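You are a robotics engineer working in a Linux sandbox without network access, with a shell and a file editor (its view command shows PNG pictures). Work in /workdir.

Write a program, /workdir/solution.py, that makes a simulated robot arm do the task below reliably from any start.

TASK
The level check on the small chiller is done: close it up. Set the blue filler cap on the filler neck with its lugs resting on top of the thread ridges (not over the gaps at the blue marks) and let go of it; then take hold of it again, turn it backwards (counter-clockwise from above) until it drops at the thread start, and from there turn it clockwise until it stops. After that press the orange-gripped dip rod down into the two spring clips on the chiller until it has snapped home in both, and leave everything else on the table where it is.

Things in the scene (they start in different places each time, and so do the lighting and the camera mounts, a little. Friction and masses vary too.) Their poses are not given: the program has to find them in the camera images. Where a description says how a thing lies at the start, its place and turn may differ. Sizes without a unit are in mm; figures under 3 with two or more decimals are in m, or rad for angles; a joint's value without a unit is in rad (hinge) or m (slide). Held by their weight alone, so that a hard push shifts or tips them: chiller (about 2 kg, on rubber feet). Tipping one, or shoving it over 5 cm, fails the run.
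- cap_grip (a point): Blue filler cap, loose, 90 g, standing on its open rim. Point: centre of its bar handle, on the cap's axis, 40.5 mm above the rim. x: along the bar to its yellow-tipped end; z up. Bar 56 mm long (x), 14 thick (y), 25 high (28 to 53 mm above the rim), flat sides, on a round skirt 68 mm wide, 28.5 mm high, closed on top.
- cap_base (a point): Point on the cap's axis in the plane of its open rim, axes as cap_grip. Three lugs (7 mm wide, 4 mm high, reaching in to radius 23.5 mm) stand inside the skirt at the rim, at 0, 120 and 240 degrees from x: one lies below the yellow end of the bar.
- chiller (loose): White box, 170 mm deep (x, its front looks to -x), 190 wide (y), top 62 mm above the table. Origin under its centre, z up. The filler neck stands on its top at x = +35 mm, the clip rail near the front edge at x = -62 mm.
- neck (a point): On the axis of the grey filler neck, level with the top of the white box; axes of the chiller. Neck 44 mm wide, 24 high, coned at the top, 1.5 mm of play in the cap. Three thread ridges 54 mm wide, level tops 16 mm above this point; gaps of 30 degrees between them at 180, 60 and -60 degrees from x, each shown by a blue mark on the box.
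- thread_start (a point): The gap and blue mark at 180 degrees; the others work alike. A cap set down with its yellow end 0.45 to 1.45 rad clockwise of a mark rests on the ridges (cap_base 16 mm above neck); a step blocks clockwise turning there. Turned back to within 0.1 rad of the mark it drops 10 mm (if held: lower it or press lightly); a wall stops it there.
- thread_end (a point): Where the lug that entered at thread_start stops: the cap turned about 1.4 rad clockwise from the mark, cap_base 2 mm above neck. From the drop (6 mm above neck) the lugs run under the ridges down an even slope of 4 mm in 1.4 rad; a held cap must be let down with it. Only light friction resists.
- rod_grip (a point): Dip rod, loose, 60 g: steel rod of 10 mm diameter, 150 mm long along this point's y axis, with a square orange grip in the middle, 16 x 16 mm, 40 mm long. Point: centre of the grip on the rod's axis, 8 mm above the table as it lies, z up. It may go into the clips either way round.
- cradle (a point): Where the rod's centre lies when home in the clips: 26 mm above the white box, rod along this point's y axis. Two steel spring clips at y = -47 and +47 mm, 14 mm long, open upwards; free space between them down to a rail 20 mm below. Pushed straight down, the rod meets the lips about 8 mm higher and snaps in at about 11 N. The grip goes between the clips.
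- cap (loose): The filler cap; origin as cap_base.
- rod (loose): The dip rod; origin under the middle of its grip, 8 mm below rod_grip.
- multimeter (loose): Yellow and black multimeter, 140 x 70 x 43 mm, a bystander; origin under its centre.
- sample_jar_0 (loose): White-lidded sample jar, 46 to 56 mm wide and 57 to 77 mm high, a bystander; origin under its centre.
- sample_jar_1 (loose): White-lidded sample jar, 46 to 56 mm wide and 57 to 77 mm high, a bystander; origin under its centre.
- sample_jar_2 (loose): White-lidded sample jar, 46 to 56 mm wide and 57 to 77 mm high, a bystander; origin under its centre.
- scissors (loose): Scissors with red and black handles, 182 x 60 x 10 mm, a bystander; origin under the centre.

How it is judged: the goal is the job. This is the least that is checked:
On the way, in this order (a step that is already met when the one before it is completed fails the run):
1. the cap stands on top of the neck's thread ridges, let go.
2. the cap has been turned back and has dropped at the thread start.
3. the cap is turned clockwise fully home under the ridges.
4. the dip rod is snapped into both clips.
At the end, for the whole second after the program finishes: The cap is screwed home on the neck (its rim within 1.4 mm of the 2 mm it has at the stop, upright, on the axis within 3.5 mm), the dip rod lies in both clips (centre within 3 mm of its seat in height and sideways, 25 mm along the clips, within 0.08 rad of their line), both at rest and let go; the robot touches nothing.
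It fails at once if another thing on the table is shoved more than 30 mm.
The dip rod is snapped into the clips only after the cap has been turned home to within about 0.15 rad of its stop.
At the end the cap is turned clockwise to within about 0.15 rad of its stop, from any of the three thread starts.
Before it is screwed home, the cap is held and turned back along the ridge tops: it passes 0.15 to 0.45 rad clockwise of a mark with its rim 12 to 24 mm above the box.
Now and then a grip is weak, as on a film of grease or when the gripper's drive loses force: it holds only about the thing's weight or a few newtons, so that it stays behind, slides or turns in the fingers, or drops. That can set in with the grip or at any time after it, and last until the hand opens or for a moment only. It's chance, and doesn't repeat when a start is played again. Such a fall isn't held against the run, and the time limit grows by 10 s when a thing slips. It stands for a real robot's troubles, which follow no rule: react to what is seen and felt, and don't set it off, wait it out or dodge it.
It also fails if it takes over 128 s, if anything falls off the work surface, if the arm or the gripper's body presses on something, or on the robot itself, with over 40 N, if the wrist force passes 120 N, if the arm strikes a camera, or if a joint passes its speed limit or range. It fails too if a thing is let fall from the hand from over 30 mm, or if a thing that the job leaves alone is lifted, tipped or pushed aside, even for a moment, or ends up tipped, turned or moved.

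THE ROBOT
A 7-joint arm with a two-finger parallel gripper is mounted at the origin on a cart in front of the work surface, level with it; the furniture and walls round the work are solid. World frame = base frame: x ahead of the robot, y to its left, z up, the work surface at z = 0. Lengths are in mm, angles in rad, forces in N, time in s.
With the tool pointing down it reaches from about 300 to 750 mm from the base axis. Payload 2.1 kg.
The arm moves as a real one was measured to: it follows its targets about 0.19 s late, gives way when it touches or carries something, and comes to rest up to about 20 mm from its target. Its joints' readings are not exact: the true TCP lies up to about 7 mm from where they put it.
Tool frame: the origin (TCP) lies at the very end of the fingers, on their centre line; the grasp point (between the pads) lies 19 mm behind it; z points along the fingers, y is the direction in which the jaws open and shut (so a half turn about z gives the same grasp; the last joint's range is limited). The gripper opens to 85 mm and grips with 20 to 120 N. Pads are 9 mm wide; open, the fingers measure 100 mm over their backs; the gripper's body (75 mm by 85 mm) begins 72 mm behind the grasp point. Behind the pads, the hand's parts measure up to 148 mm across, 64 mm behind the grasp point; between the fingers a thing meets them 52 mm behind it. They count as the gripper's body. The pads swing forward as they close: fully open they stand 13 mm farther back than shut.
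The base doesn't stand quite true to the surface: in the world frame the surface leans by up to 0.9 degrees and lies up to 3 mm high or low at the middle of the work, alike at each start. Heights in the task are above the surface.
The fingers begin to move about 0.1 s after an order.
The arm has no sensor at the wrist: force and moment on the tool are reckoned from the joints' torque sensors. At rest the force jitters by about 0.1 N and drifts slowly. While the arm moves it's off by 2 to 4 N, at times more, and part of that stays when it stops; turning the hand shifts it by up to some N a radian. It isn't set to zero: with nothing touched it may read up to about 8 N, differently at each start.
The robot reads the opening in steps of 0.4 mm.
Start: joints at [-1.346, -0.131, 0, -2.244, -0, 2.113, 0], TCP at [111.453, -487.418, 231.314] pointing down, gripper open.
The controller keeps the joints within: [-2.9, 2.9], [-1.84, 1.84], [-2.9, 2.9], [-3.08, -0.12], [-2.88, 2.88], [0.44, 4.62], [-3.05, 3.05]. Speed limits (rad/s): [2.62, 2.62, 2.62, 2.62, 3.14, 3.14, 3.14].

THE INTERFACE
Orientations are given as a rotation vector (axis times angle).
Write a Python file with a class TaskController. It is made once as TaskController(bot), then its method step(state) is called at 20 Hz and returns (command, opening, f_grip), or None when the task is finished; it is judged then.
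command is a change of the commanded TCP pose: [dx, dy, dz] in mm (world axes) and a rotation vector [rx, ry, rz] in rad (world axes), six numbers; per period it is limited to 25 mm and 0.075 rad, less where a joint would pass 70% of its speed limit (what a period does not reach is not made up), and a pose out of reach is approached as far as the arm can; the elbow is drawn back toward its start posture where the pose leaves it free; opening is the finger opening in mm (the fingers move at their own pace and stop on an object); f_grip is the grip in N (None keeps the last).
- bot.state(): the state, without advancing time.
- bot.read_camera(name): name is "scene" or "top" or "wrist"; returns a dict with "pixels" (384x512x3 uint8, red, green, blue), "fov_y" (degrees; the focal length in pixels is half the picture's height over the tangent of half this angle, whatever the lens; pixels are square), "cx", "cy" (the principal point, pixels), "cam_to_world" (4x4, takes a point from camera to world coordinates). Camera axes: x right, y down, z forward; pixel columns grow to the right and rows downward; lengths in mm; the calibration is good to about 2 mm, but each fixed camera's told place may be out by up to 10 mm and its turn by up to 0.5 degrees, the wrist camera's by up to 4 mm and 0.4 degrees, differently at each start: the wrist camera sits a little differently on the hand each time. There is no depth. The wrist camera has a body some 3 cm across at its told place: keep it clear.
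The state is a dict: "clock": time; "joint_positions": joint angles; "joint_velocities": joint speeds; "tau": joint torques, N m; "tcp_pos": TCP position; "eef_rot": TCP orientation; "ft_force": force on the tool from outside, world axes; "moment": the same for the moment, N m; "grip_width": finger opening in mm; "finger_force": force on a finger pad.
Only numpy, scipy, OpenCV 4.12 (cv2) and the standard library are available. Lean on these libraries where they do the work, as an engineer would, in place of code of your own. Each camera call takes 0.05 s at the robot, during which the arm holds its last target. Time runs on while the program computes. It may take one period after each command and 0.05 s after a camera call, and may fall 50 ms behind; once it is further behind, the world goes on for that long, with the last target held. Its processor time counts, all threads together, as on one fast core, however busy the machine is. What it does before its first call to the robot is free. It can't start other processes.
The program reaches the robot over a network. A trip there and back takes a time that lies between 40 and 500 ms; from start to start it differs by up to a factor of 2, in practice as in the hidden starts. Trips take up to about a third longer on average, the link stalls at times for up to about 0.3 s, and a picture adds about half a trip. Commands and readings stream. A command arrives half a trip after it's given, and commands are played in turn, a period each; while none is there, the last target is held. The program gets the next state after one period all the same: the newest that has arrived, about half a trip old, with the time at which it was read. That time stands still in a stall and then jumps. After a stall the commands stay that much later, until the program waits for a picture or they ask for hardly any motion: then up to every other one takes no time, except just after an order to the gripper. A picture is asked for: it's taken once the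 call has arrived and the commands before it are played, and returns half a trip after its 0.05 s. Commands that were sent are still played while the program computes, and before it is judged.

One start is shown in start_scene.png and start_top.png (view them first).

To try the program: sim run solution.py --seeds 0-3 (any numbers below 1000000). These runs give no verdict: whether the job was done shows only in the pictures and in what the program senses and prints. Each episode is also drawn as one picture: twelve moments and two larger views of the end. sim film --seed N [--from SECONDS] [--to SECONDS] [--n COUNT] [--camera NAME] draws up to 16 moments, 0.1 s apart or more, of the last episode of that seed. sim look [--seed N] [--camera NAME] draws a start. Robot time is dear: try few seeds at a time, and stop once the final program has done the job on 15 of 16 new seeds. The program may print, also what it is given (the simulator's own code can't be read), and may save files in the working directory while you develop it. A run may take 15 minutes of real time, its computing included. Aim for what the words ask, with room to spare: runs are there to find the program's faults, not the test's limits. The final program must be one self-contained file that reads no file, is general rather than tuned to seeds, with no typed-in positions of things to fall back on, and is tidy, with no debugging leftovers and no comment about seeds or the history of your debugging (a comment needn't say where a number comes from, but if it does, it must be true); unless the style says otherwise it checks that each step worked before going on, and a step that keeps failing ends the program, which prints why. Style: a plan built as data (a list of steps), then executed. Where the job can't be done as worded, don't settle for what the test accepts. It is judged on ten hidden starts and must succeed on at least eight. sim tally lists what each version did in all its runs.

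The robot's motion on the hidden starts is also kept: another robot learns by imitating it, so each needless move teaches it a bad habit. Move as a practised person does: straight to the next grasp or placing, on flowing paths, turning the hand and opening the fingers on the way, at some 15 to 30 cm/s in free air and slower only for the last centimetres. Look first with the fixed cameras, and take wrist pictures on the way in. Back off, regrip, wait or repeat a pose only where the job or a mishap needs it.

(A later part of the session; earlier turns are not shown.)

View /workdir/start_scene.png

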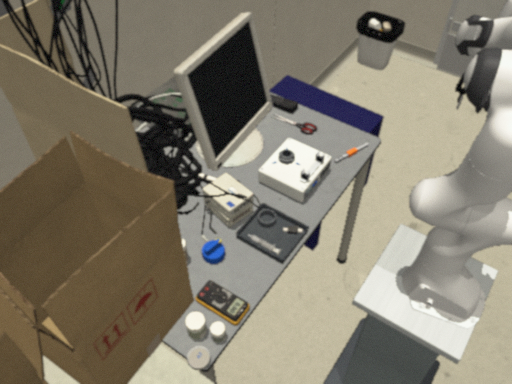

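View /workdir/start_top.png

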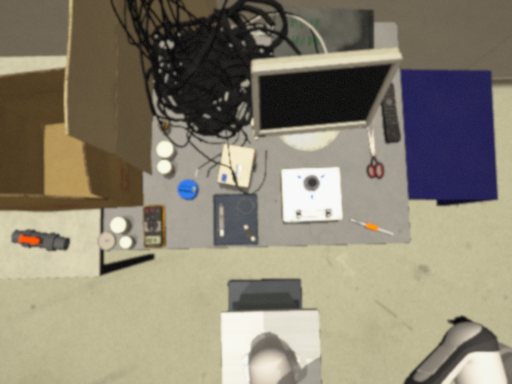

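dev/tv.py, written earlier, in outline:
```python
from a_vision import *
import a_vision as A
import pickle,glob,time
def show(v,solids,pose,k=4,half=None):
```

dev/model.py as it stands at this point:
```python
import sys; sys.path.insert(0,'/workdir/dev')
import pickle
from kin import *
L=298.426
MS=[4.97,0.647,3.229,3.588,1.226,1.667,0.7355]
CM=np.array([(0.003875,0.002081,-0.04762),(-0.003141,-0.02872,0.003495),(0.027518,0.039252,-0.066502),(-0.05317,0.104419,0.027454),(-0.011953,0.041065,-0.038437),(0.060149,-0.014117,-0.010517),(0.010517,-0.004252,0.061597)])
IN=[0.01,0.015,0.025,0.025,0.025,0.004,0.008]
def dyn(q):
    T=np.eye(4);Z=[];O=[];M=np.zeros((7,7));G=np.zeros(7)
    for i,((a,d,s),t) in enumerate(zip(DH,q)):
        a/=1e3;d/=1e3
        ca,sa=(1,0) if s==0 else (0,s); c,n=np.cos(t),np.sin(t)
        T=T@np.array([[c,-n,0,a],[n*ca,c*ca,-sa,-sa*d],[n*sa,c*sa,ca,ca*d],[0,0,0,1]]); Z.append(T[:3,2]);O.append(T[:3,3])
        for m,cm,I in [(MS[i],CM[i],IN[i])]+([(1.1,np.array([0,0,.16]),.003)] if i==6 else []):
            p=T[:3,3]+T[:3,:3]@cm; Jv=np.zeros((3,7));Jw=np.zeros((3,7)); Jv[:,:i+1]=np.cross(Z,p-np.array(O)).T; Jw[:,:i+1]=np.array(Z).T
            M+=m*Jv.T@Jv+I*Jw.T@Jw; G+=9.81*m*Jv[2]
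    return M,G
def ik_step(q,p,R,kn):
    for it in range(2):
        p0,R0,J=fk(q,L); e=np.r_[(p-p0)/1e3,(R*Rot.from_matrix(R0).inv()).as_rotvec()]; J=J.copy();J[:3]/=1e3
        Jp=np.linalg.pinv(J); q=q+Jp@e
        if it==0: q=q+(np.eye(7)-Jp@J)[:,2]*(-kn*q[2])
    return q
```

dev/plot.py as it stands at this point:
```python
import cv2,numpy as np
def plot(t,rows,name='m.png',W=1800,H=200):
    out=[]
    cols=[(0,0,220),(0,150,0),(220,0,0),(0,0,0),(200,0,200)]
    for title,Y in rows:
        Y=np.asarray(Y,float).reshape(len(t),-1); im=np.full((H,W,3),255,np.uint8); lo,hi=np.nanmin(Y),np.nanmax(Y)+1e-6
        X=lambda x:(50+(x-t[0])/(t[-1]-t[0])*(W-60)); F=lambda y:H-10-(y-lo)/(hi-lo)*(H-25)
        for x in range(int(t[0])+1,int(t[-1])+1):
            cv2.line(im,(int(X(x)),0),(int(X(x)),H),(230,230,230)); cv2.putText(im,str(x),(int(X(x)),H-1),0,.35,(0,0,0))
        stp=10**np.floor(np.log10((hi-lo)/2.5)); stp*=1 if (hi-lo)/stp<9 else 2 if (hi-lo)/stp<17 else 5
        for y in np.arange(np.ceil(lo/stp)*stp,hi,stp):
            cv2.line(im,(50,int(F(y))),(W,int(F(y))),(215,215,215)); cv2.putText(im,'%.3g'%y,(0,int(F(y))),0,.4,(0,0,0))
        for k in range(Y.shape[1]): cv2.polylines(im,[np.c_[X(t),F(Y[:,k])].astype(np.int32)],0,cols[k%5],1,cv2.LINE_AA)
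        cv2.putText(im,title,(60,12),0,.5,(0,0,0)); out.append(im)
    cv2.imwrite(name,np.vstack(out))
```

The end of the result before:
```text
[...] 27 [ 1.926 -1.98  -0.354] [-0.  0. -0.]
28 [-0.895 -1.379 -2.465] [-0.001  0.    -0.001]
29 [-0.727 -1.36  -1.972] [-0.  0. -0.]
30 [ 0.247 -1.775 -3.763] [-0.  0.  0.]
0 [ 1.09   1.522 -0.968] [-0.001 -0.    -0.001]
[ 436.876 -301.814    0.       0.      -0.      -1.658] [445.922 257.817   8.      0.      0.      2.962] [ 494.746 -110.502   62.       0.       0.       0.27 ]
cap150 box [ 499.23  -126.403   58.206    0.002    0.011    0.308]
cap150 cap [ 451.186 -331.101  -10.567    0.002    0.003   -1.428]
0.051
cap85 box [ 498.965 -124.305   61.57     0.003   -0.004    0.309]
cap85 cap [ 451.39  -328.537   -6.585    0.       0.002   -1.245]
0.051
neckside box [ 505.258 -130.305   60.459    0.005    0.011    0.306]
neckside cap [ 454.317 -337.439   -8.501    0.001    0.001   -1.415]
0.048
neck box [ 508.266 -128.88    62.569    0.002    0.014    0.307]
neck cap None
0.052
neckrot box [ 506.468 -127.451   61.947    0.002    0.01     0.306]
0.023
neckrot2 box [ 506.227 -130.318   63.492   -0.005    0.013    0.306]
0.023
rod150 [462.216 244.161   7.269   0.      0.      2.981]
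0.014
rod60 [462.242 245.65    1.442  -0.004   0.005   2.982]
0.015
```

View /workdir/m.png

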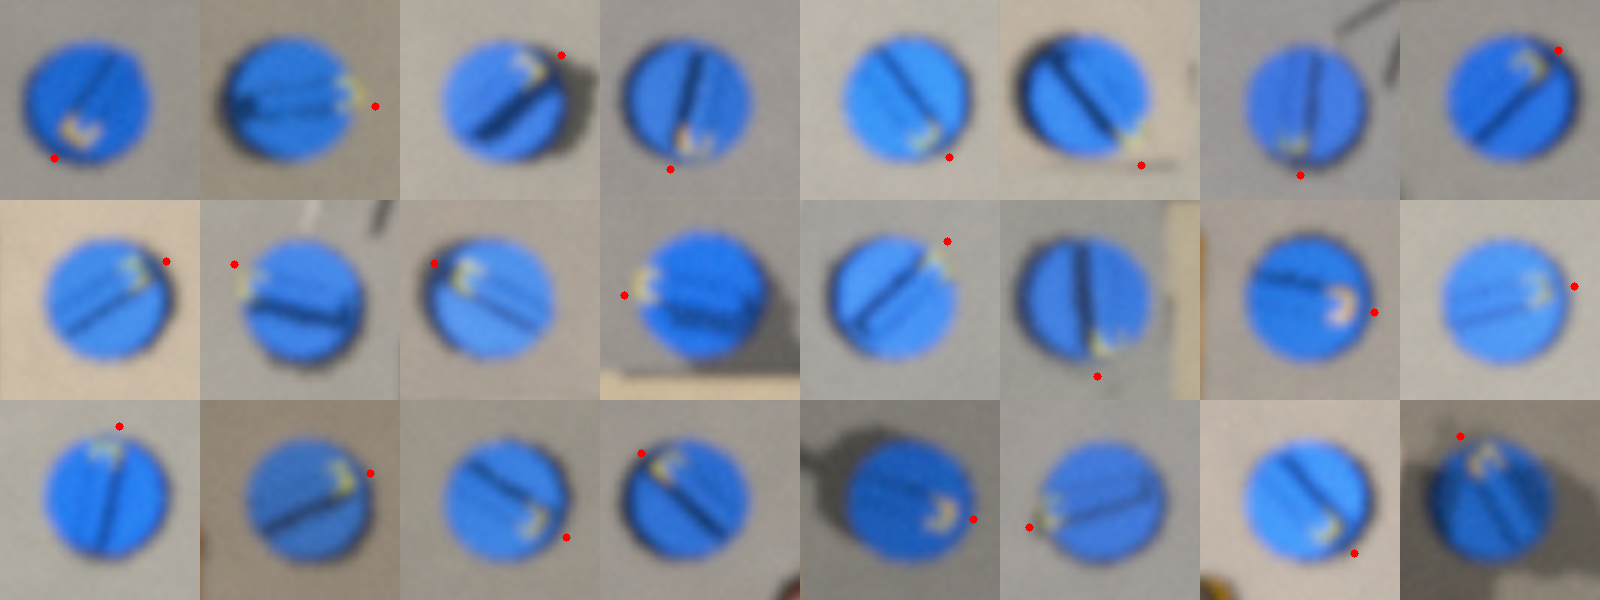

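```bash
cd /workdir/dev; cat > dist.py <<'E'
from tv import *
log,pics=pickle.load(open('p1.pkl','rb'));I={p[0]:p[1] for p in pics}
ps=[pickle.load(open(f,'rb')) for f in sorted(glob.glob('p0_*.pkl'))]
def line(sh,a,b,reach=5):
    v=View(sh);a=np.array(a,float);b=np.array(b,float);d=(b-a)/np.linalg.norm(b-a);n=np.array([d[1],-d[0]])
    P=np.linspace(a,b,80);o=np.arange(-reach,reach,.05);pl=P[:,None]+o[:,None]*n
    g=cv2.GaussianBlur(v.red,(0,0),.8);f=sample(g,pl-n)-sample(g,pl+n);f*=np.sign(f.flat[np.abs(f).argmax()])
    E=pl[np.arange(80),uniform_filter1d(f,20,axis=1).argmax(1)]
    x=(E-v.centre)/v.focal
    def r(p):
        u=x*(1+p[2]*(x**2).sum(1))[:,None];return (u@[np.cos(p[0]),np.sin(p[0])]-p[1])*v.focal
    s=least_squares(r,[heading(n),x.mean(0)@n,0],loss='cauchy',f_scale=.3)
    print('k',s.x[2].round(4),'dist',s.x[1].round(2),'rms',np.median(abs(s.fun)).round(2),'sd',np.sqrt(np.linalg.inv(s.jac.T@s.jac)[2,2]).round(3)*.2)
line(I['cap150'],(85,217),(350,10))
line(I['neck'],(115,67),(322,64))
line(I['neck'],(97,75),(120,255))
line(I['neckrot'],(145,92),(195,240))
line(I['neckrot'],(155,80),(340,38))
line(I['rod150'],(5,158),(330,82),8)
line(I['cap150'],(305,185),(420,275))
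line(ps[0]['wrist'],(473,5),(418,190),4)
line(ps[0]['top'],(110,242),(400,236))
line(ps[0]['top'],(405,62),(490,63))
line(ps[0]['top'],(398,20),(406,230))
E
python3 dist.py
```

```text
k -0.0191 dist 0.28 rms 0.07 sd 0.0028000000000000004
k 0.0023 dist 0.47 rms 0.18 sd 0.006600000000000001
k -0.0022 dist -0.5 rms 0.02 sd 0.0052
k 0.192 dist -0.27 rms 0.07 sd 0.0174
k -0.0016 dist 0.46 rms 0.03 sd 0.0052
k 0.0431 dist 0.33 rms 3.61 sd 0.0092
k 0.0299 dist 0.13 rms 0.03 sd 0.034
k 0.0047 dist 0.53 rms 0.05 sd 0.005000000000000001
k 0.0581 dist -0.13 rms 1.75 sd 0.0282
k 0.0042 dist 0.3 rms 0.07 sd 0.0618
k 0.0566 dist 0.36 rms 0.19 sd 0.0194
```

```bash
cd /workdir/dev; cat > ov.py <<'E'
from tv import *
log,pics=pickle.load(open('p1.pkl','rb'));I={p[0]:p[1] for p in pics}
ps=[pickle.load(open(f,'rb')) for f in sorted(glob.glob('p0_*.pkl'))]
def crop(v,S,P,c,k=7,h=300):
    im=cv2.copyMakeBorder(show(v,S,P,k),h,h,h,h,0);u=(v.project(P.world(c))*k).astype(int)+h;return im[u[1]-h:u[1]+h,u[0]-h:u[0]+h]
T=[]
for n in ('cap150','cap85','neckside'):
    v=View(I[n]);T.append(crop(v,CAP_SOLIDS,measure_cap(v,Pose(np.eye(3),np.array([451,-331,0.]))),[0,0,20]))
for n in ('rod150','rod60'):
    v=View(I[n]);T.append(crop(v,ROD_SOLIDS,measure_rod(v,Pose(spin(2.98),np.array([460,245,8.]))),[0,0,0],9))
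st=ps[0]['st'];hand=Pose(Rotation.from_rotvec(st['eef_rot']).as_matrix(),st['tcp_pos']);v=View(ps[0]['wrist'])
T.append(crop(v,[Solid(box_corners((-4.5,4.5),(42.7,),(-13,-35)))],measure_pads(v,hand,85.4),[0,42,-23],12))
cv2.imwrite('../m.png',np.vstack([np.hstack(T[:3]),np.hstack(T[3:])]))
F=np.array([l[0]['ft_force'][2] for l in log]);k=np.argmax(F>4)
print([(round(l[0]['tcp_pos'][2],1),round(l[0]['ft_force'][2],1)) for l in log[k-3:k+40:3]])
v=View(I['rod60']);print(v.rgb[235,225:250]);
E
python3 ov.py
```

View /workdir/m.png

```text
[(np.float64(68.5), np.float64(-1.9)), (np.float64(66.2), np.float64(7.3)), (np.float64(66.2), np.float64(5.6)), (np.float64(66.2), np.float64(6.5)), (np.float64(66.1), np.float64(8.2)), (np.float64(66.1), np.float64(10.2)), (np.float64(66.0), np.float64(11.9)), (np.float64(66.0), np.float64(14.1)), (np.float64(65.9), np.float64(16.5)), (np.float64(65.9), np.float64(17.6)), (np.float64(65.9), np.float64(18.3)), (np.float64(65.8), np.float64(19.2)), (np.float64(65.8), np.float64(19.9)), (np.float64(65.8), np.float64(20.0)), (np.float64(65.8), np.float64(20.2))]
[[219 115  53]
 [219 114  52]
 [219 114  53]
 [218 114  53]
 [219 114  53]
 [218 114  53]
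 [218 114  53]
 [218 114  52]
 [218 114  53]
 [218 114  52]
 [218 115  53]
 [218 114  53]
 [218 115  54]
 [218 114  53]
 [216 113  53]
 [209 109  52]
 [189 102  55]
 [157 101  74]
 [133 111  99]
 [125 120 114]
 [124 121 117]
 [124 121 117]
 [123 120 116]
 [123 120 116]
 [124 121 116]]
```

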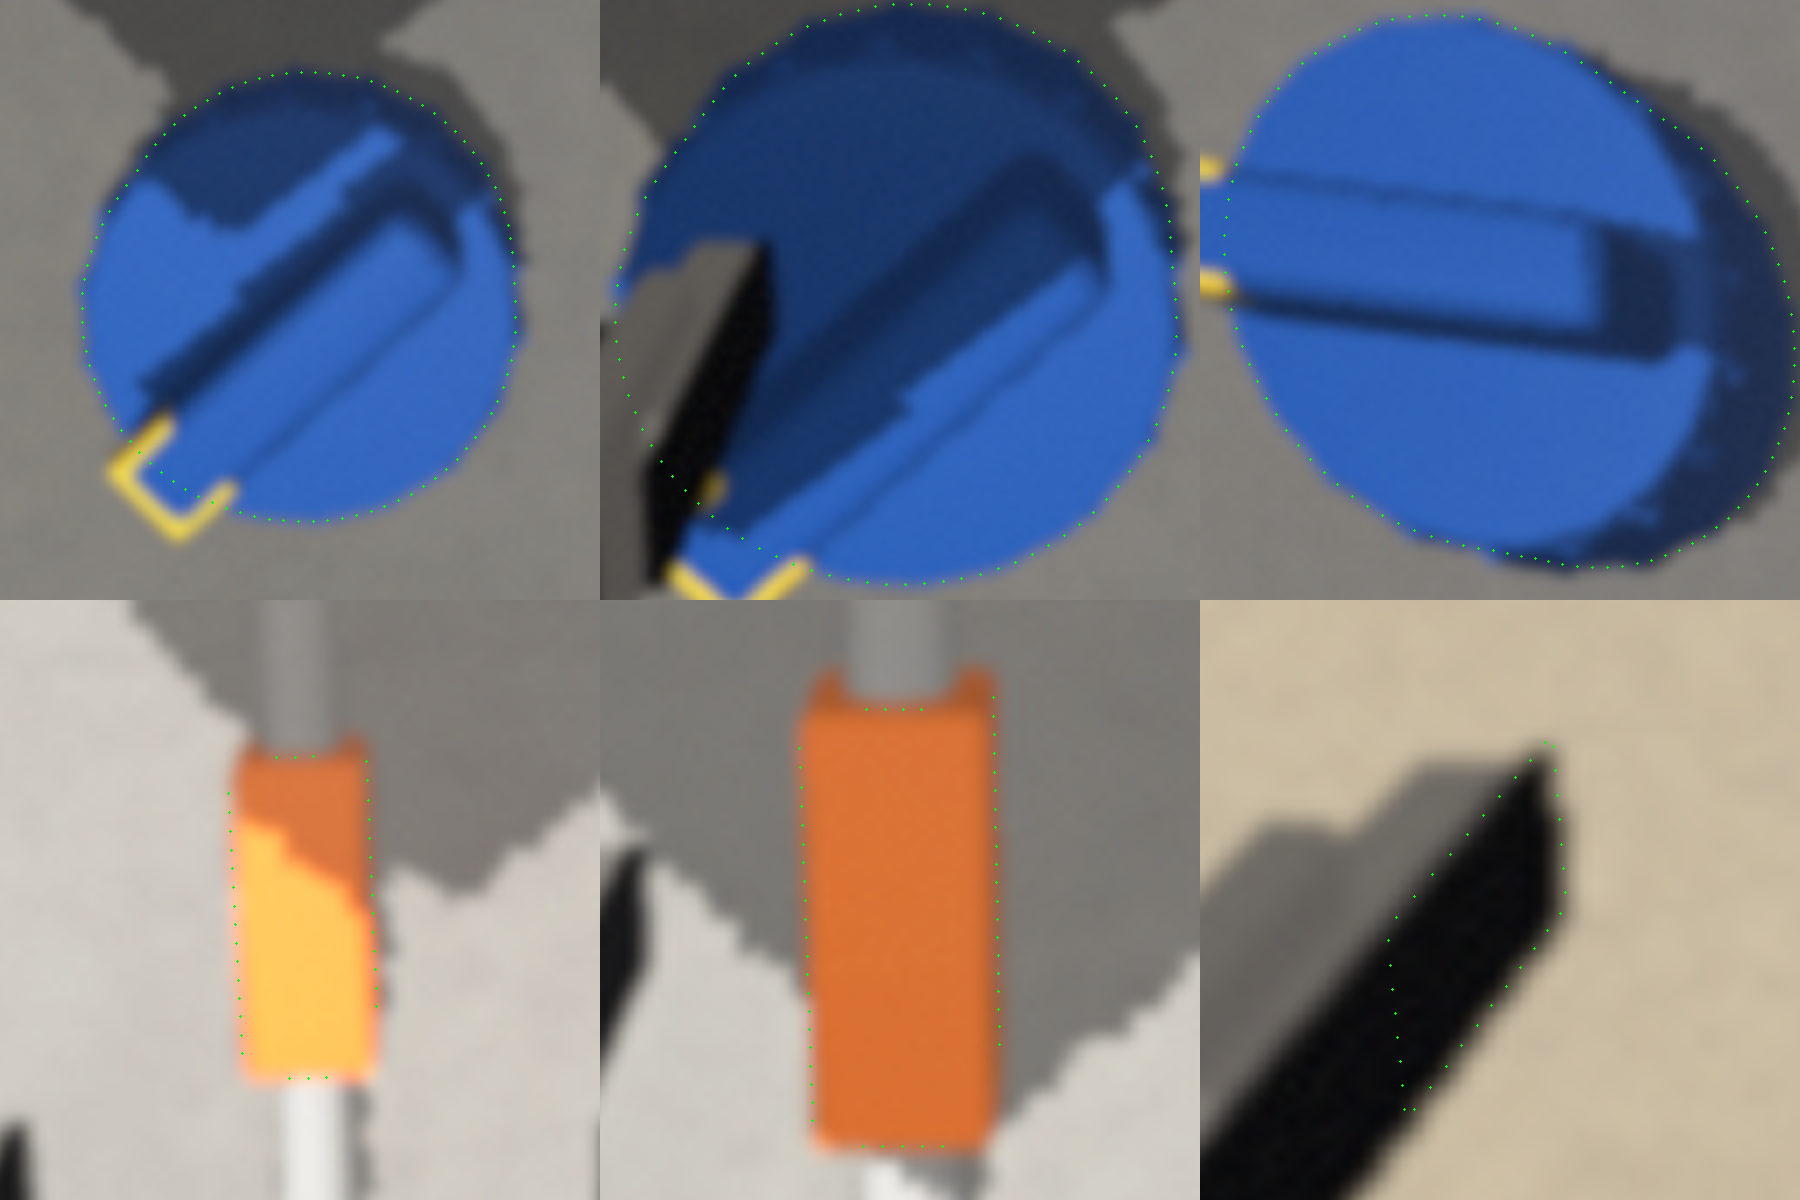

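```bash
cd /workdir/dev; cat > b_arm.py <<'E'

# ---------------------------------------------------------------- the arm

PERIOD = 0.05
LINKS = [(0, 333, 0), (0, 0, -1), (0, 316, 1), (82.5, 0, 1), (-82.5, 384, -1), (0, 0, 1), (88, 298.4, 1)]
TOOL_DOWN = np.diag([1.0, -1.0, -1.0])
START_GOAL = np.array([111.453, -487.418, 231.314, 0.0, 0.0, -1.346])

# The arm as a spring with dry friction in its joints, fitted to recorded motion (SI units).
JOINT_STIFFNESS = np.array([55.0, 41.0, 69.0, 34.0, 48.0, 34.0, 14.0])
TOOL_STIFFNESS = np.array([450.0, 450.0, 450.0, 26.0, 26.0, 26.0])
JOINT_FRICTION = np.array([0.68, 1.33, 0.72, 0.92, 1.48, 1.38, 0.77])
JOINT_SAG = np.array([-0.05, -4.37, 0.50, 2.60, 0.04, 0.41, 0.13])
TOOL_SAG = -3.7
ELBOW_RETURN = 0.034

SI = np.array([1e-3, 1e-3, 1e-3, 1.0, 1.0, 1.0])
PATH_SCALE = np.array([1.0, 1.0, 1.0, 200.0, 200.0, 200.0])     # a turn of 1 rad takes as long as 200 mm
TRAVEL_SPEED, CREEP_SPEED, ACCELERATION = 260.0, 30.0, 550.0
FORCE_LIMIT = 38.0
TURNOVER = np.array([0.002, 0.002, 0.002, 0.002, 0.004, 0.004, 0.004])
GAIN_IN, GAIN_OUT, COMP, SMOOTH = 3.0, 0.6, 0.95, 0.5


class Mishap(Exception):
    """A step did not work; the plan is to be taken up again at the step named resume."""

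    def __init__(self, why, resume=None):
        super().__init__(why)
        self.resume = resume


def jacobian(joints):
    """Tool twist per joint speed, in SI units."""
    frame, axes, origins = np.eye(4), [], []
    for (a, d, twist), angle in zip(LINKS, joints):
        c, s, straight = np.cos(angle), np.sin(angle), 1 - abs(twist)
        frame = frame @ np.array([[c, -s, 0, a],
                                  [s * straight, c * straight, -twist, -twist * d],
                                  [s * twist, c * twist, straight, straight * d],
                                  [0, 0, 0, 1]])
        axes.append(frame[:3, 2])
        origins.append(frame[:3, 3])
    return np.vstack([np.cross(axes, origins[-1] - np.array(origins)).T / 1000, np.transpose(axes)])


def goal_of(point, yaw, normal=UP):
    """A hand goal: TCP position, the x and y of the direction the hand comes from, and its yaw."""
    return np.r_[point, normal[:2], yaw]


def pose_of(goal):
    lean = Rotation.from_rotvec([-goal[4], goal[3], 0.0]).as_matrix()
    return Pose(lean @ spin(goal[5]) @ TOOL_DOWN, goal[:3])


def twist_between(a, b):
    return np.r_[b.p - a.p, Rotation.from_matrix(b.R @ a.R.T).as_rotvec()]


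def displaced(pose, twist):
    return Pose(Rotation.from_rotvec(twist[3:]).as_matrix() @ pose.R, pose.p + twist[:3])


def timed_path(goals, speed, creep, creep_speed, rounding):
    """One goal per period along the waypoints, corners rounded, the last creep mm slow."""
    points = np.array(goals) * PATH_SCALE
    curve, u = [points[0]], np.linspace(0, 1, 20)[:, None]
    for before, corner, after in zip(points, points[1:], points[2:]):
        enter, leave = (corner + (end - corner) * min(0.5, rounding / (np.linalg.norm(end - corner) + 1e-9))
                        for end in (before, after))
        curve.extend((1 - u) ** 2 * enter + 2 * u * (1 - u) * corner + u ** 2 * leave)
    curve = np.array(curve + [points[-1]])
    along = np.r_[0, np.cumsum(np.linalg.norm(np.diff(curve, axis=0), axis=1))]
    done, pace, stations = 0.0, 0.0, []
    while done < along[-1]:
        left = along[-1] - done
        braking = np.sqrt(creep_speed ** 2 + 2 * ACCELERATION * max(0.0, left - creep - pace * PERIOD))
        pace = min(speed, pace + ACCELERATION * PERIOD, braking)
        done += pace * PERIOD
        stations.append(min(done, along[-1]))
    stations = uniform_filter1d(np.r_[0.0, stations, along[-1]], 3, mode="nearest")
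    return np.column_stack([np.interp(stations, along, column) for column in curve.T]) / PATH_SCALE


class Arm:
    """Leads the soft, late-following arm along a path of goals. Its moves are generators, a period per yield."""

    def __init__(self):
        self.state = self.hand = self.rest_force = None
        self.goal = START_GOAL.copy()
        self.commanded = pose_of(self.goal)
        self.history = deque([self.commanded] * 40, maxlen=40)
        self.lag = 14.0                 # periods from a goal to the reading that shows it reached
        self.drag = np.zeros(7)         # which way each joint is leaning on its friction, -1 to 1
        self.trim = np.zeros(6)
        self.offset = np.zeros(6)
        self.touching = False           # errors in position then come from the contact and are not corrected
        self.push = 0.0
        self.opening, self.grip_force = 85.0, 40.0
        self.held_width, self.load, self.resume, self.held_for = None, 0.0, None, 0

    def sense(self, state):
        self.state = state
        self.hand = Pose(Rotation.from_rotvec(state["eef_rot"]).as_matrix(), np.asarray(state["tcp_pos"]))
        if not self.touching:
            force = np.asarray(state["ft_force"])
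            self.rest_force = force if self.rest_force is None else 0.95 * self.rest_force + 0.05 * force

    @property
    def force(self):
        return np.asarray(self.state["ft_force"]) - self.rest_force

    def command(self):
        """The next command: the goal, plus what sag, friction and the wanted push would take away."""
        wanted = pose_of(self.goal)
        step = twist_between(self.history[-1], wanted)
        self.history.append(wanted)
        joints = self.state["joint_positions"]
        J = jacobian(joints)
        inverse = np.linalg.pinv(J)
        error = self._tracking_error()

        elbow = -ELBOW_RETURN * joints[2] * (np.eye(7) - inverse @ J)[:, 2]
        motion = inverse @ ((step + GAIN_IN * PERIOD * error) * SI) + elbow
        self.drag = np.clip(self.drag + motion / TURNOVER, -1, 1)
        self.trim = np.clip(self.trim + GAIN_OUT * PERIOD * error * SI, -self._trim_limit, self._trim_limit)
        torque = JOINT_SAG + COMP * JOINT_FRICTION * self.drag + J[2] * (TOOL_SAG + self.load - self.push)
        stiffness = np.diag(JOINT_STIFFNESS) + J.T @ (TOOL_STIFFNESS[:, None] * J)
        self.offset += SMOOTH * ((J @ np.linalg.solve(stiffness, torque) + self.trim) / SI - self.offset)

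        change = twist_between(self.commanded, displaced(wanted, self.offset))
        change /= max(1.0, np.linalg.norm(change[:3]) / 24, np.linalg.norm(change[3:]) / 0.072)
        self.commanded = displaced(self.commanded, change)
        return change, self.opening, self.grip_force

    _trim_limit = np.array([0.004, 0.004, 0.004, 0.015, 0.015, 0.015])

    def _tracking_error(self):
        """How far the reading is from the goal it answers to, across the path. Fast moves update the lag."""
        back = int(round(self.lag))
        due = self.history[-1 - back]
        error = twist_between(self.hand, due)
        velocity = twist_between(self.history[-2 - back], self.history[-back]) * PATH_SCALE / 2
        pace = np.linalg.norm(velocity)
        if pace > 0.05:
            behind = error * PATH_SCALE @ velocity / pace ** 2
            if pace > 5 and not self.touching:
                self.lag = np.clip(self.lag + 0.15 * behind, 4, 30)
            error = error - np.clip(behind, -3, 3) * velocity / PATH_SCALE
        return np.zeros(6) if self.touching else error / (1 + (pace / 3) ** 2)

    def stood_still(self):
        """The arm has held its last goal for a while, as it does during a picture."""
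        self.history.extend([self.history[-1]] * self.history.maxlen)

    def wait(self, seconds=PERIOD):
        """Let time pass, watching the force and the grip."""
        for _ in range(int(round(seconds / PERIOD))):
            yield
            self.held_for += 1
            if self.held_width and self.state["grip_width"] < self.held_width - 5:
                raise Mishap("the fingers are empty", self.resume)
            if np.linalg.norm(self.force) > FORCE_LIMIT and self.goal[2] <= self.hand.p[2]:
                raise Mishap("the hand ran into something", self.resume)

    def move(self, *goals, speed=TRAVEL_SPEED, creep=0.0, creep_speed=CREEP_SPEED, rounding=50.0):
        for self.goal in timed_path([self.goal, *goals], speed, creep, creep_speed, rounding):
            yield from self.wait()

    def settle(self):
        """Wait until the readings show where the last goal has left the hand."""
        yield from self.wait(self.lag * PERIOD)
        for _ in range(20):
            twist = jacobian(self.state["joint_positions"]) @ self.state["joint_velocities"]
            if np.linalg.norm(twist / SI * PATH_SCALE) < 8:
                return
            yield from self.wait()

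E
cat > sur.py <<'E'
import model as Mo, kin, numpy as np, sys
from plot import plot
src=open('a_vision.py').read()+open('b_arm.py').read()
G={};exec(src,G);globals().update({k:v for k,v in G.items() if k[0]!='_'})
Kq=np.array([40,30,50,25,35,25,10.]);Dq=np.array([4,6,5,5,3,2,1.])
class Sur:
    def __init__(s,rng,pert,delay):
        s.q=kin.Q0+[0,.007,0,.001,0,0,0];s.v=np.zeros(7);s.qd=kin.Q0.copy();s.fr=np.zeros(7);s.cmd=pose_of(START_GOAL)
        s.f=JOINT_FRICTION*(1+pert*rng.normal(size=7));s.b=JOINT_SAG+pert*2*JOINT_FRICTION*rng.normal(size=7);s.Q=deque([None]*delay);s.delay=delay
    def adv(s,c):
        s.Q.append(c);c=s.Q.popleft();q0=s.qd
        if c is not None: s.cmd=displaced(s.cmd,c);s.qd=Mo.ik_step(s.qd,s.cmd.p,Rotation.from_matrix(s.cmd.R),.034)
        J=jacobian(s.q);K=np.diag(JOINT_STIFFNESS)+J.T@(TOOL_STIFFNESS[:,None]*J);D=1.41*np.diag(Dq)+J.T@(np.array([50]*3+[4]*3)[:,None]*J)
        M=1.6*Mo.dyn(s.q)[0]+.085*np.eye(7);dt=.01;W=np.linalg.inv(M+dt*D)
        for k in range(5):
            tau=K@(q0+(s.qd-q0)*(k+1)/5-s.q)-s.b-TOOL_SAG*J[2];v=W@(M@s.v+dt*(tau+s.fr))
            for it in range(2):
                for i in range(7):
                    n=min(max(s.fr[i]-v[i]/W[i,i]/dt,-s.f[i]),s.f[i]);v=v+W[:,i]*(n-s.fr[i])*dt;s.fr[i]=n
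            s.v=v;s.q=s.q+dt*v
    def state(s):
        p,R,_=kin.fk(s.q,298.426);return dict(tcp_pos=p,eef_rot=Rotation.from_matrix(R).as_rotvec(),joint_positions=s.q,joint_velocities=s.v,ft_force=np.zeros(3),grip_width=85)
def run(seed,pert=.12,pl=False):
    rng=np.random.default_rng(seed);S=Sur(rng,pert,int(rng.integers(7,13)));a=Arm();E=[];L=[]
    def plan():
        for i in range(3):
            p=np.array([rng.uniform(400,570),rng.uniform(-350,280),140]);y=heading(p)+rng.uniform(-1,1)
            yield from a.move(goal_of(np.r_[a.goal[:2],max(140,a.goal[2])],a.goal[5]),goal_of(p,y))
            yield from a.wait(.1)
            for k in range(S.delay+4): S.adv(None)
            a.stood_still();a.sense(S.state())
            d=rng.normal(size=2)*(12 if i!=1 else 4); H=100 if i!=1 else 45
            yield from a.move(goal_of(p+[*d,-H*.45],y),goal_of(p+[*d,-H],y),creep=15 if i!=1 else 22)
            n=len(L)
            yield from a.wait(.9)
            e=[twist_between(pose_of(a.goal),L[n+S.delay+k][1]) for k in (-4,4)];E.append(np.r_[e[0][:2],e[1]])
    g=plan()
    while True:
        a.sense(S.state());L.append((a.goal,a.hand,a.offset.copy(),a.lag))
        try: next(g)
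        except StopIteration: break
        S.adv(a.command()[0])
    if pl:
        d=S.delay+3;e=np.array([twist_between(pose_of(l[0]),m[1]) for l,m in zip(L,L[d:])]);n=len(e)
        plot(np.arange(n)*.05,[('p',[l[0][:3] for l in L[:n]]),('e',np.clip(e[:,:3],-6,6)),('r',np.clip(e[:,3:],-.03,.03)),('off',[l[2][:3] for l in L[:n]]),('lag',[l[3] for l in L[:n]])],'../m.png')
    return E
def ev(kw):
    G.update(kw);E=np.vstack([run(s) for s in range(8)]);return kw,np.sqrt((E**2).mean(0)),np.hypot(E[:,0],E[:,1]).max()
if __name__=='__main__':
    np.set_printoptions(precision=3,suppress=True,linewidth=170)
    from multiprocessing import Pool
    run(0,pl=True)
    K=[dict(GAIN_IN=a,GAIN_OUT=b,COMP=c,SMOOTH=.5) for a,b,c in [(0,0,0),(0,0,1),(0,.6,1),(1,.3,1),(1,.6,.95),(3,0,1),(3,.6,.95),(3,.3,.8),(6,.3,.8),(1,.6,.8),(2,1,.9),(3,.6,.6)]]
    for r in Pool(4).map(ev,K,1):print(*r)
E
OMP_NUM_THREADS=1 python3 sur.py
```

View /workdir/m.png

```text
{'GAIN_IN': 0, 'GAIN_OUT': 0, 'COMP': 0, 'SMOOTH': 0.5} [3.684 1.937 3.598 1.813 5.69  0.009 0.012 0.013] 6.85018756691328
{'GAIN_IN': 0, 'GAIN_OUT': 0, 'COMP': 1, 'SMOOTH': 0.5} [1.781 0.903 1.82  0.735 1.39  0.004 0.005 0.004] 4.301905876680579
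{'GAIN_IN': 0, 'GAIN_OUT': 0.6, 'COMP': 1, 'SMOOTH': 0.5} [2.189 1.699 2.155 1.433 1.427 0.006 0.004 0.004] 5.193066920401568
{'GAIN_IN': 1, 'GAIN_OUT': 0.3, 'COMP': 1, 'SMOOTH': 0.5} [1.763 1.236 1.899 0.964 0.823 0.003 0.003 0.003] 4.190145400753449
{'GAIN_IN': 1, 'GAIN_OUT': 0.6, 'COMP': 0.95, 'SMOOTH': 0.5} [2.104 1.667 2.116 1.373 1.322 0.004 0.004 0.005] 5.263193797528919
{'GAIN_IN': 3, 'GAIN_OUT': 0, 'COMP': 1, 'SMOOTH': 0.5} [1.794 1.123 1.412 0.783 1.463 0.002 0.003 0.006] 4.4175486478242
{'GAIN_IN': 3, 'GAIN_OUT': 0.6, 'COMP': 0.95, 'SMOOTH': 0.5} [1.992 1.579 1.807 1.231 1.248 0.004 0.004 0.006] 4.80510450537127
{'GAIN_IN': 3, 'GAIN_OUT': 0.3, 'COMP': 0.8, 'SMOOTH': 0.5} [1.828 1.281 1.726 1.034 1.458 0.002 0.003 0.005] 4.398124335674957
{'GAIN_IN': 6, 'GAIN_OUT': 0.3, 'COMP': 0.8, 'SMOOTH': 0.5} [1.768 1.103 1.424 0.834 1.467 0.002 0.004 0.004] 3.827198318800512
{'GAIN_IN': 1, 'GAIN_OUT': 0.6, 'COMP': 0.8, 'SMOOTH': 0.5} [2.203 1.717 2.128 1.439 1.649 0.004 0.005 0.005] 5.718298617534975
{'GAIN_IN': 2, 'GAIN_OUT': 1, 'COMP': 0.9, 'SMOOTH': 0.5} [2.319 2.042 2.135 1.624 1.68  0.006 0.006 0.007] 5.704507472634744
{'GAIN_IN': 3, 'GAIN_OUT': 0.6, 'COMP': 0.6, 'SMOOTH': 0.5} [2.113 1.58  1.836 1.339 2.191 0.004 0.006 0.006] 4.408854438671307
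```

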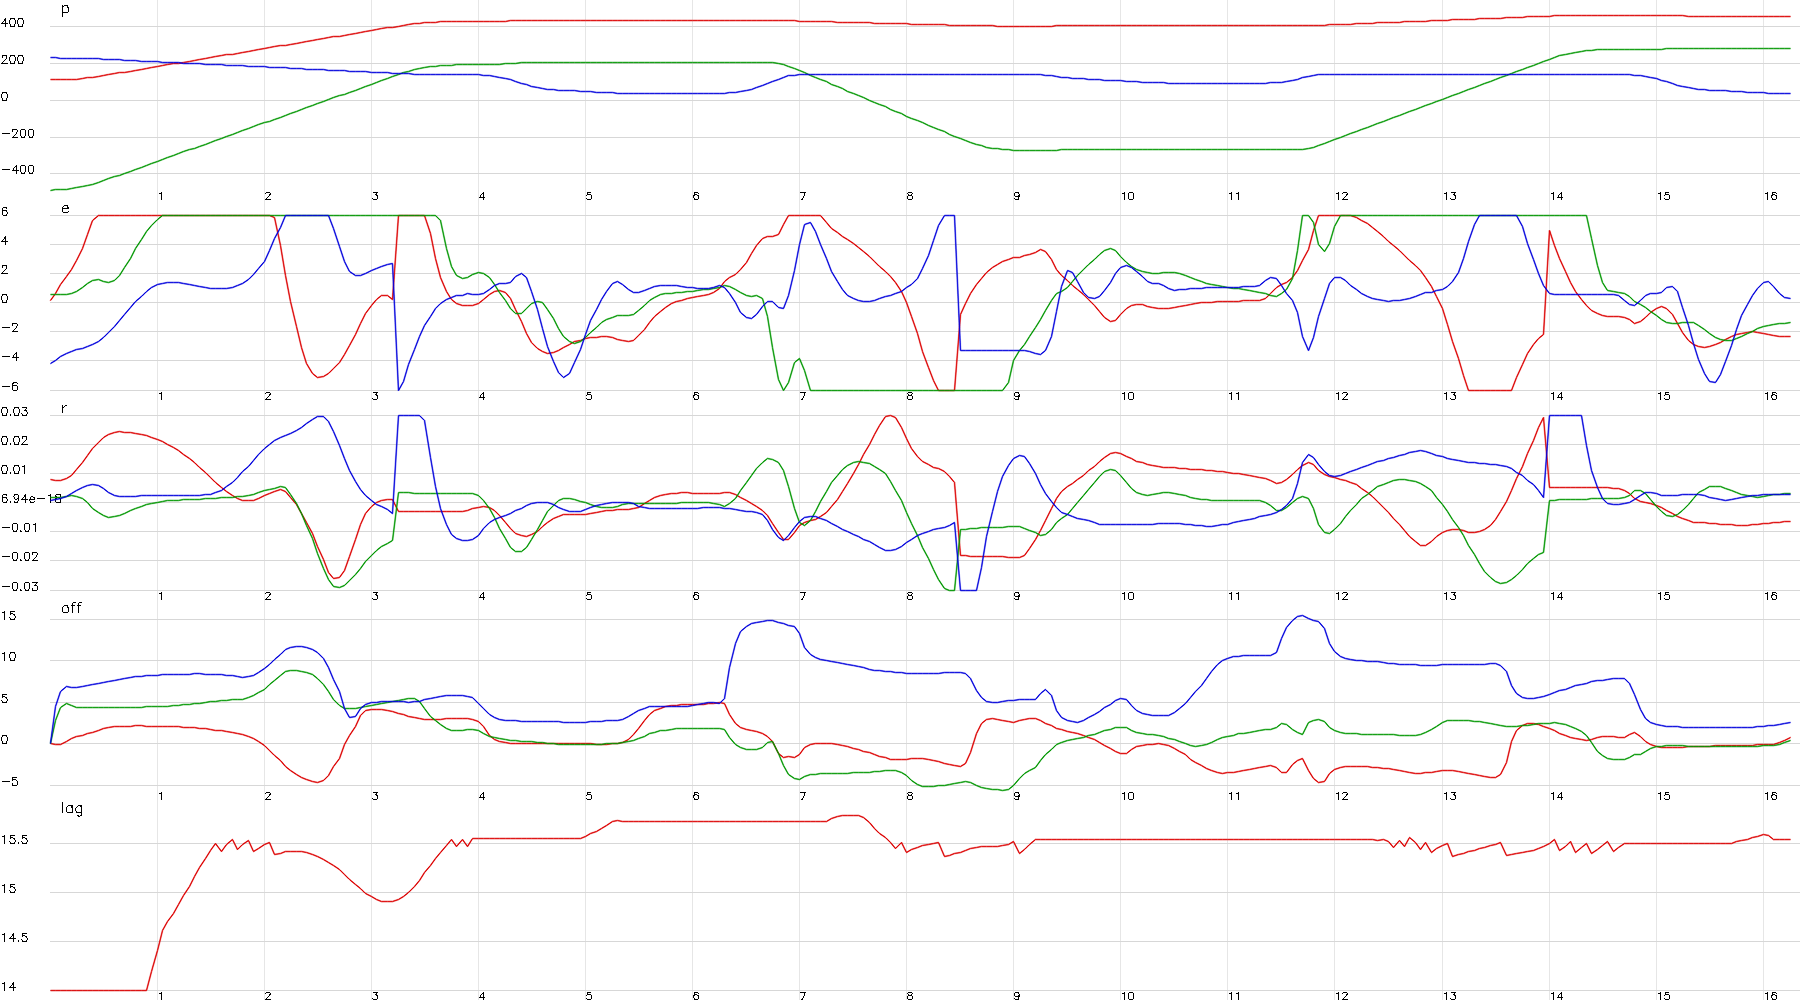

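```bash
cd /workdir/dev; python3 - <<'E'
s=open('b_arm.py').read()
s=s.replace('''        joints = self.state["joint_positions"]
        J = jacobian(joints)
''','''        joints = self.state["joint_positions"]
        joints = joints + np.linalg.pinv(jacobian(joints)) @ (twist_between(self.hand, wanted) * SI)
        J = jacobian(joints)
''')
s=s.replace("        self.trim = np.clip(self.trim + GAIN_OUT * PERIOD * error * SI, -self._trim_limit, self._trim_limit)\n","")
s=s.replace("        self.trim = np.zeros(6)\n","").replace("    _trim_limit = np.array([0.004, 0.004, 0.004, 0.015, 0.015, 0.015])\n\n","")
s=s.replace("((J @ np.linalg.solve(stiffness, torque) + self.trim) / SI - self.offset)","(J @ np.linalg.solve(stiffness, torque) / SI - self.offset)")
open('b_arm.py','w').write(s)
s=open('sur.py').read()
i=s.index('    K=[dict');j=s.index('    for r in Pool')
s=s[:i]+'''    K=[dict(GAIN_IN=a,COMP=c,SMOOTH=sm,ACCELERATION=ac,TURNOVER=tn,PERT=p) for p in (0,.1) for a,c,sm,ac,tn in [(0,1,.5,550,.002),(2,1,.5,550,.002),(2,1,.5,350,.002),(2,1,.8,550,.002),(2,1,.5,550,.0007),(2,1,.5,550,.005),(5,1,.5,550,.005),(2,1.15,.5,550,.003),(2,.85,.5,550,.002),(6,1,.5,550,.002)]]
'''+s[j:]
s=s.replace("run(s) for s in range(8)","run(s,kw['PERT']) for s in range(10)")
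open('sur.py','w').write(s)
E
OMP_NUM_THREADS=1 python3 sur.py
```

```text
{'GAIN_IN': 0, 'COMP': 1, 'SMOOTH': 0.5, 'ACCELERATION': 550, 'TURNOVER': 0.002, 'PERT': 0} [1.235 0.809 1.331 0.642 0.85  0.001 0.001 0.001] 2.734286066310701
{'GAIN_IN': 2, 'COMP': 1, 'SMOOTH': 0.5, 'ACCELERATION': 550, 'TURNOVER': 0.002, 'PERT': 0} [1.239 0.81  1.507 0.672 0.803 0.001 0.001 0.001] 2.7354285381096317
{'GAIN_IN': 2, 'COMP': 1, 'SMOOTH': 0.5, 'ACCELERATION': 350, 'TURNOVER': 0.002, 'PERT': 0} [0.767 0.562 1.187 0.544 0.961 0.001 0.001 0.001] 1.7758672388772594
{'GAIN_IN': 2, 'COMP': 1, 'SMOOTH': 0.8, 'ACCELERATION': 550, 'TURNOVER': 0.002, 'PERT': 0} [1.238 0.8   1.406 0.644 0.755 0.001 0.001 0.001] 2.7462511065737405
{'GAIN_IN': 2, 'COMP': 1, 'SMOOTH': 0.5, 'ACCELERATION': 550, 'TURNOVER': 0.0007, 'PERT': 0} [1.272 0.822 0.918 0.464 0.694 0.001 0.001 0.001] 2.7423269385994273
{'GAIN_IN': 2, 'COMP': 1, 'SMOOTH': 0.5, 'ACCELERATION': 550, 'TURNOVER': 0.005, 'PERT': 0} [1.208 0.797 1.591 0.666 0.912 0.001 0.001 0.002] 2.6778793458748336
{'GAIN_IN': 5, 'COMP': 1, 'SMOOTH': 0.5, 'ACCELERATION': 550, 'TURNOVER': 0.005, 'PERT': 0} [1.246 0.822 1.431 0.648 0.767 0.001 0.001 0.002] 2.697026677176419
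{'GAIN_IN': 2, 'COMP': 1.15, 'SMOOTH': 0.5, 'ACCELERATION': 550, 'TURNOVER': 0.003, 'PERT': 0} [1.218 0.805 1.548 0.679 1.615 0.003 0.001 0.002] 2.6435340504953637
{'GAIN_IN': 2, 'COMP': 0.85, 'SMOOTH': 0.5, 'ACCELERATION': 550, 'TURNOVER': 0.002, 'PERT': 0} [1.386 0.855 1.595 0.637 0.245 0.001 0.002 0.002] 2.9247600396685063
{'GAIN_IN': 6, 'COMP': 1, 'SMOOTH': 0.5, 'ACCELERATION': 550, 'TURNOVER': 0.002, 'PERT': 0} [1.277 0.849 0.725 0.454 0.62  0.001 0.002 0.002] 2.7152900677656526
{'GAIN_IN': 0, 'COMP': 1, 'SMOOTH': 0.5, 'ACCELERATION': 550, 'TURNOVER': 0.002, 'PERT': 0.1} [1.61  0.804 1.702 0.686 1.106 0.002 0.004 0.003] 3.460643045742001
{'GAIN_IN': 2, 'COMP': 1, 'SMOOTH': 0.5, 'ACCELERATION': 550, 'TURNOVER': 0.002, 'PERT': 0.1} [1.601 0.799 1.562 0.659 1.072 0.002 0.004 0.004] 3.288409641050501
{'GAIN_IN': 2, 'COMP': 1, 'SMOOTH': 0.5, 'ACCELERATION': 350, 'TURNOVER': 0.002, 'PERT': 0.1} [1.217 0.606 1.279 0.606 1.121 0.002 0.004 0.003] 2.755447702063734
{'GAIN_IN': 2, 'COMP': 1, 'SMOOTH': 0.8, 'ACCELERATION': 550, 'TURNOVER': 0.002, 'PERT': 0.1} [1.605 0.788 1.488 0.651 1.024 0.002 0.004 0.003] 3.2561010164878397
{'GAIN_IN': 2, 'COMP': 1, 'SMOOTH': 0.5, 'ACCELERATION': 550, 'TURNOVER': 0.0007, 'PERT': 0.1} [1.621 0.843 1.173 0.548 1.016 0.002 0.004 0.004] 3.250628393482671
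{'GAIN_IN': 2, 'COMP': 1, 'SMOOTH': 0.5, 'ACCELERATION': 550, 'TURNOVER': 0.005, 'PERT': 0.1} [1.585 0.766 1.793 0.712 1.121 0.002 0.004 0.003] 3.3676277057724415
{'GAIN_IN': 5, 'COMP': 1, 'SMOOTH': 0.5, 'ACCELERATION': 550, 'TURNOVER': 0.005, 'PERT': 0.1} [1.493 0.915 1.436 0.796 1.077 0.002 0.004 0.005] 3.216763243542091
{'GAIN_IN': 2, 'COMP': 1.15, 'SMOOTH': 0.5, 'ACCELERATION': 550, 'TURNOVER': 0.003, 'PERT': 0.1} [1.48  0.788 1.538 0.693 1.627 0.003 0.004 0.004] 3.0784774872956393
{'GAIN_IN': 2, 'COMP': 0.85, 'SMOOTH': 0.5, 'ACCELERATION': 550, 'TURNOVER': 0.002, 'PERT': 0.1} [1.762 0.864 1.822 0.723 1.095 0.003 0.004 0.004] 3.768817798692479
{'GAIN_IN': 6, 'COMP': 1, 'SMOOTH': 0.5, 'ACCELERATION': 550, 'TURNOVER': 0.002, 'PERT': 0.1} [1.425 0.85  1.011 0.593 1.046 0.002 0.004 0.003] 3.2462729295144195
```

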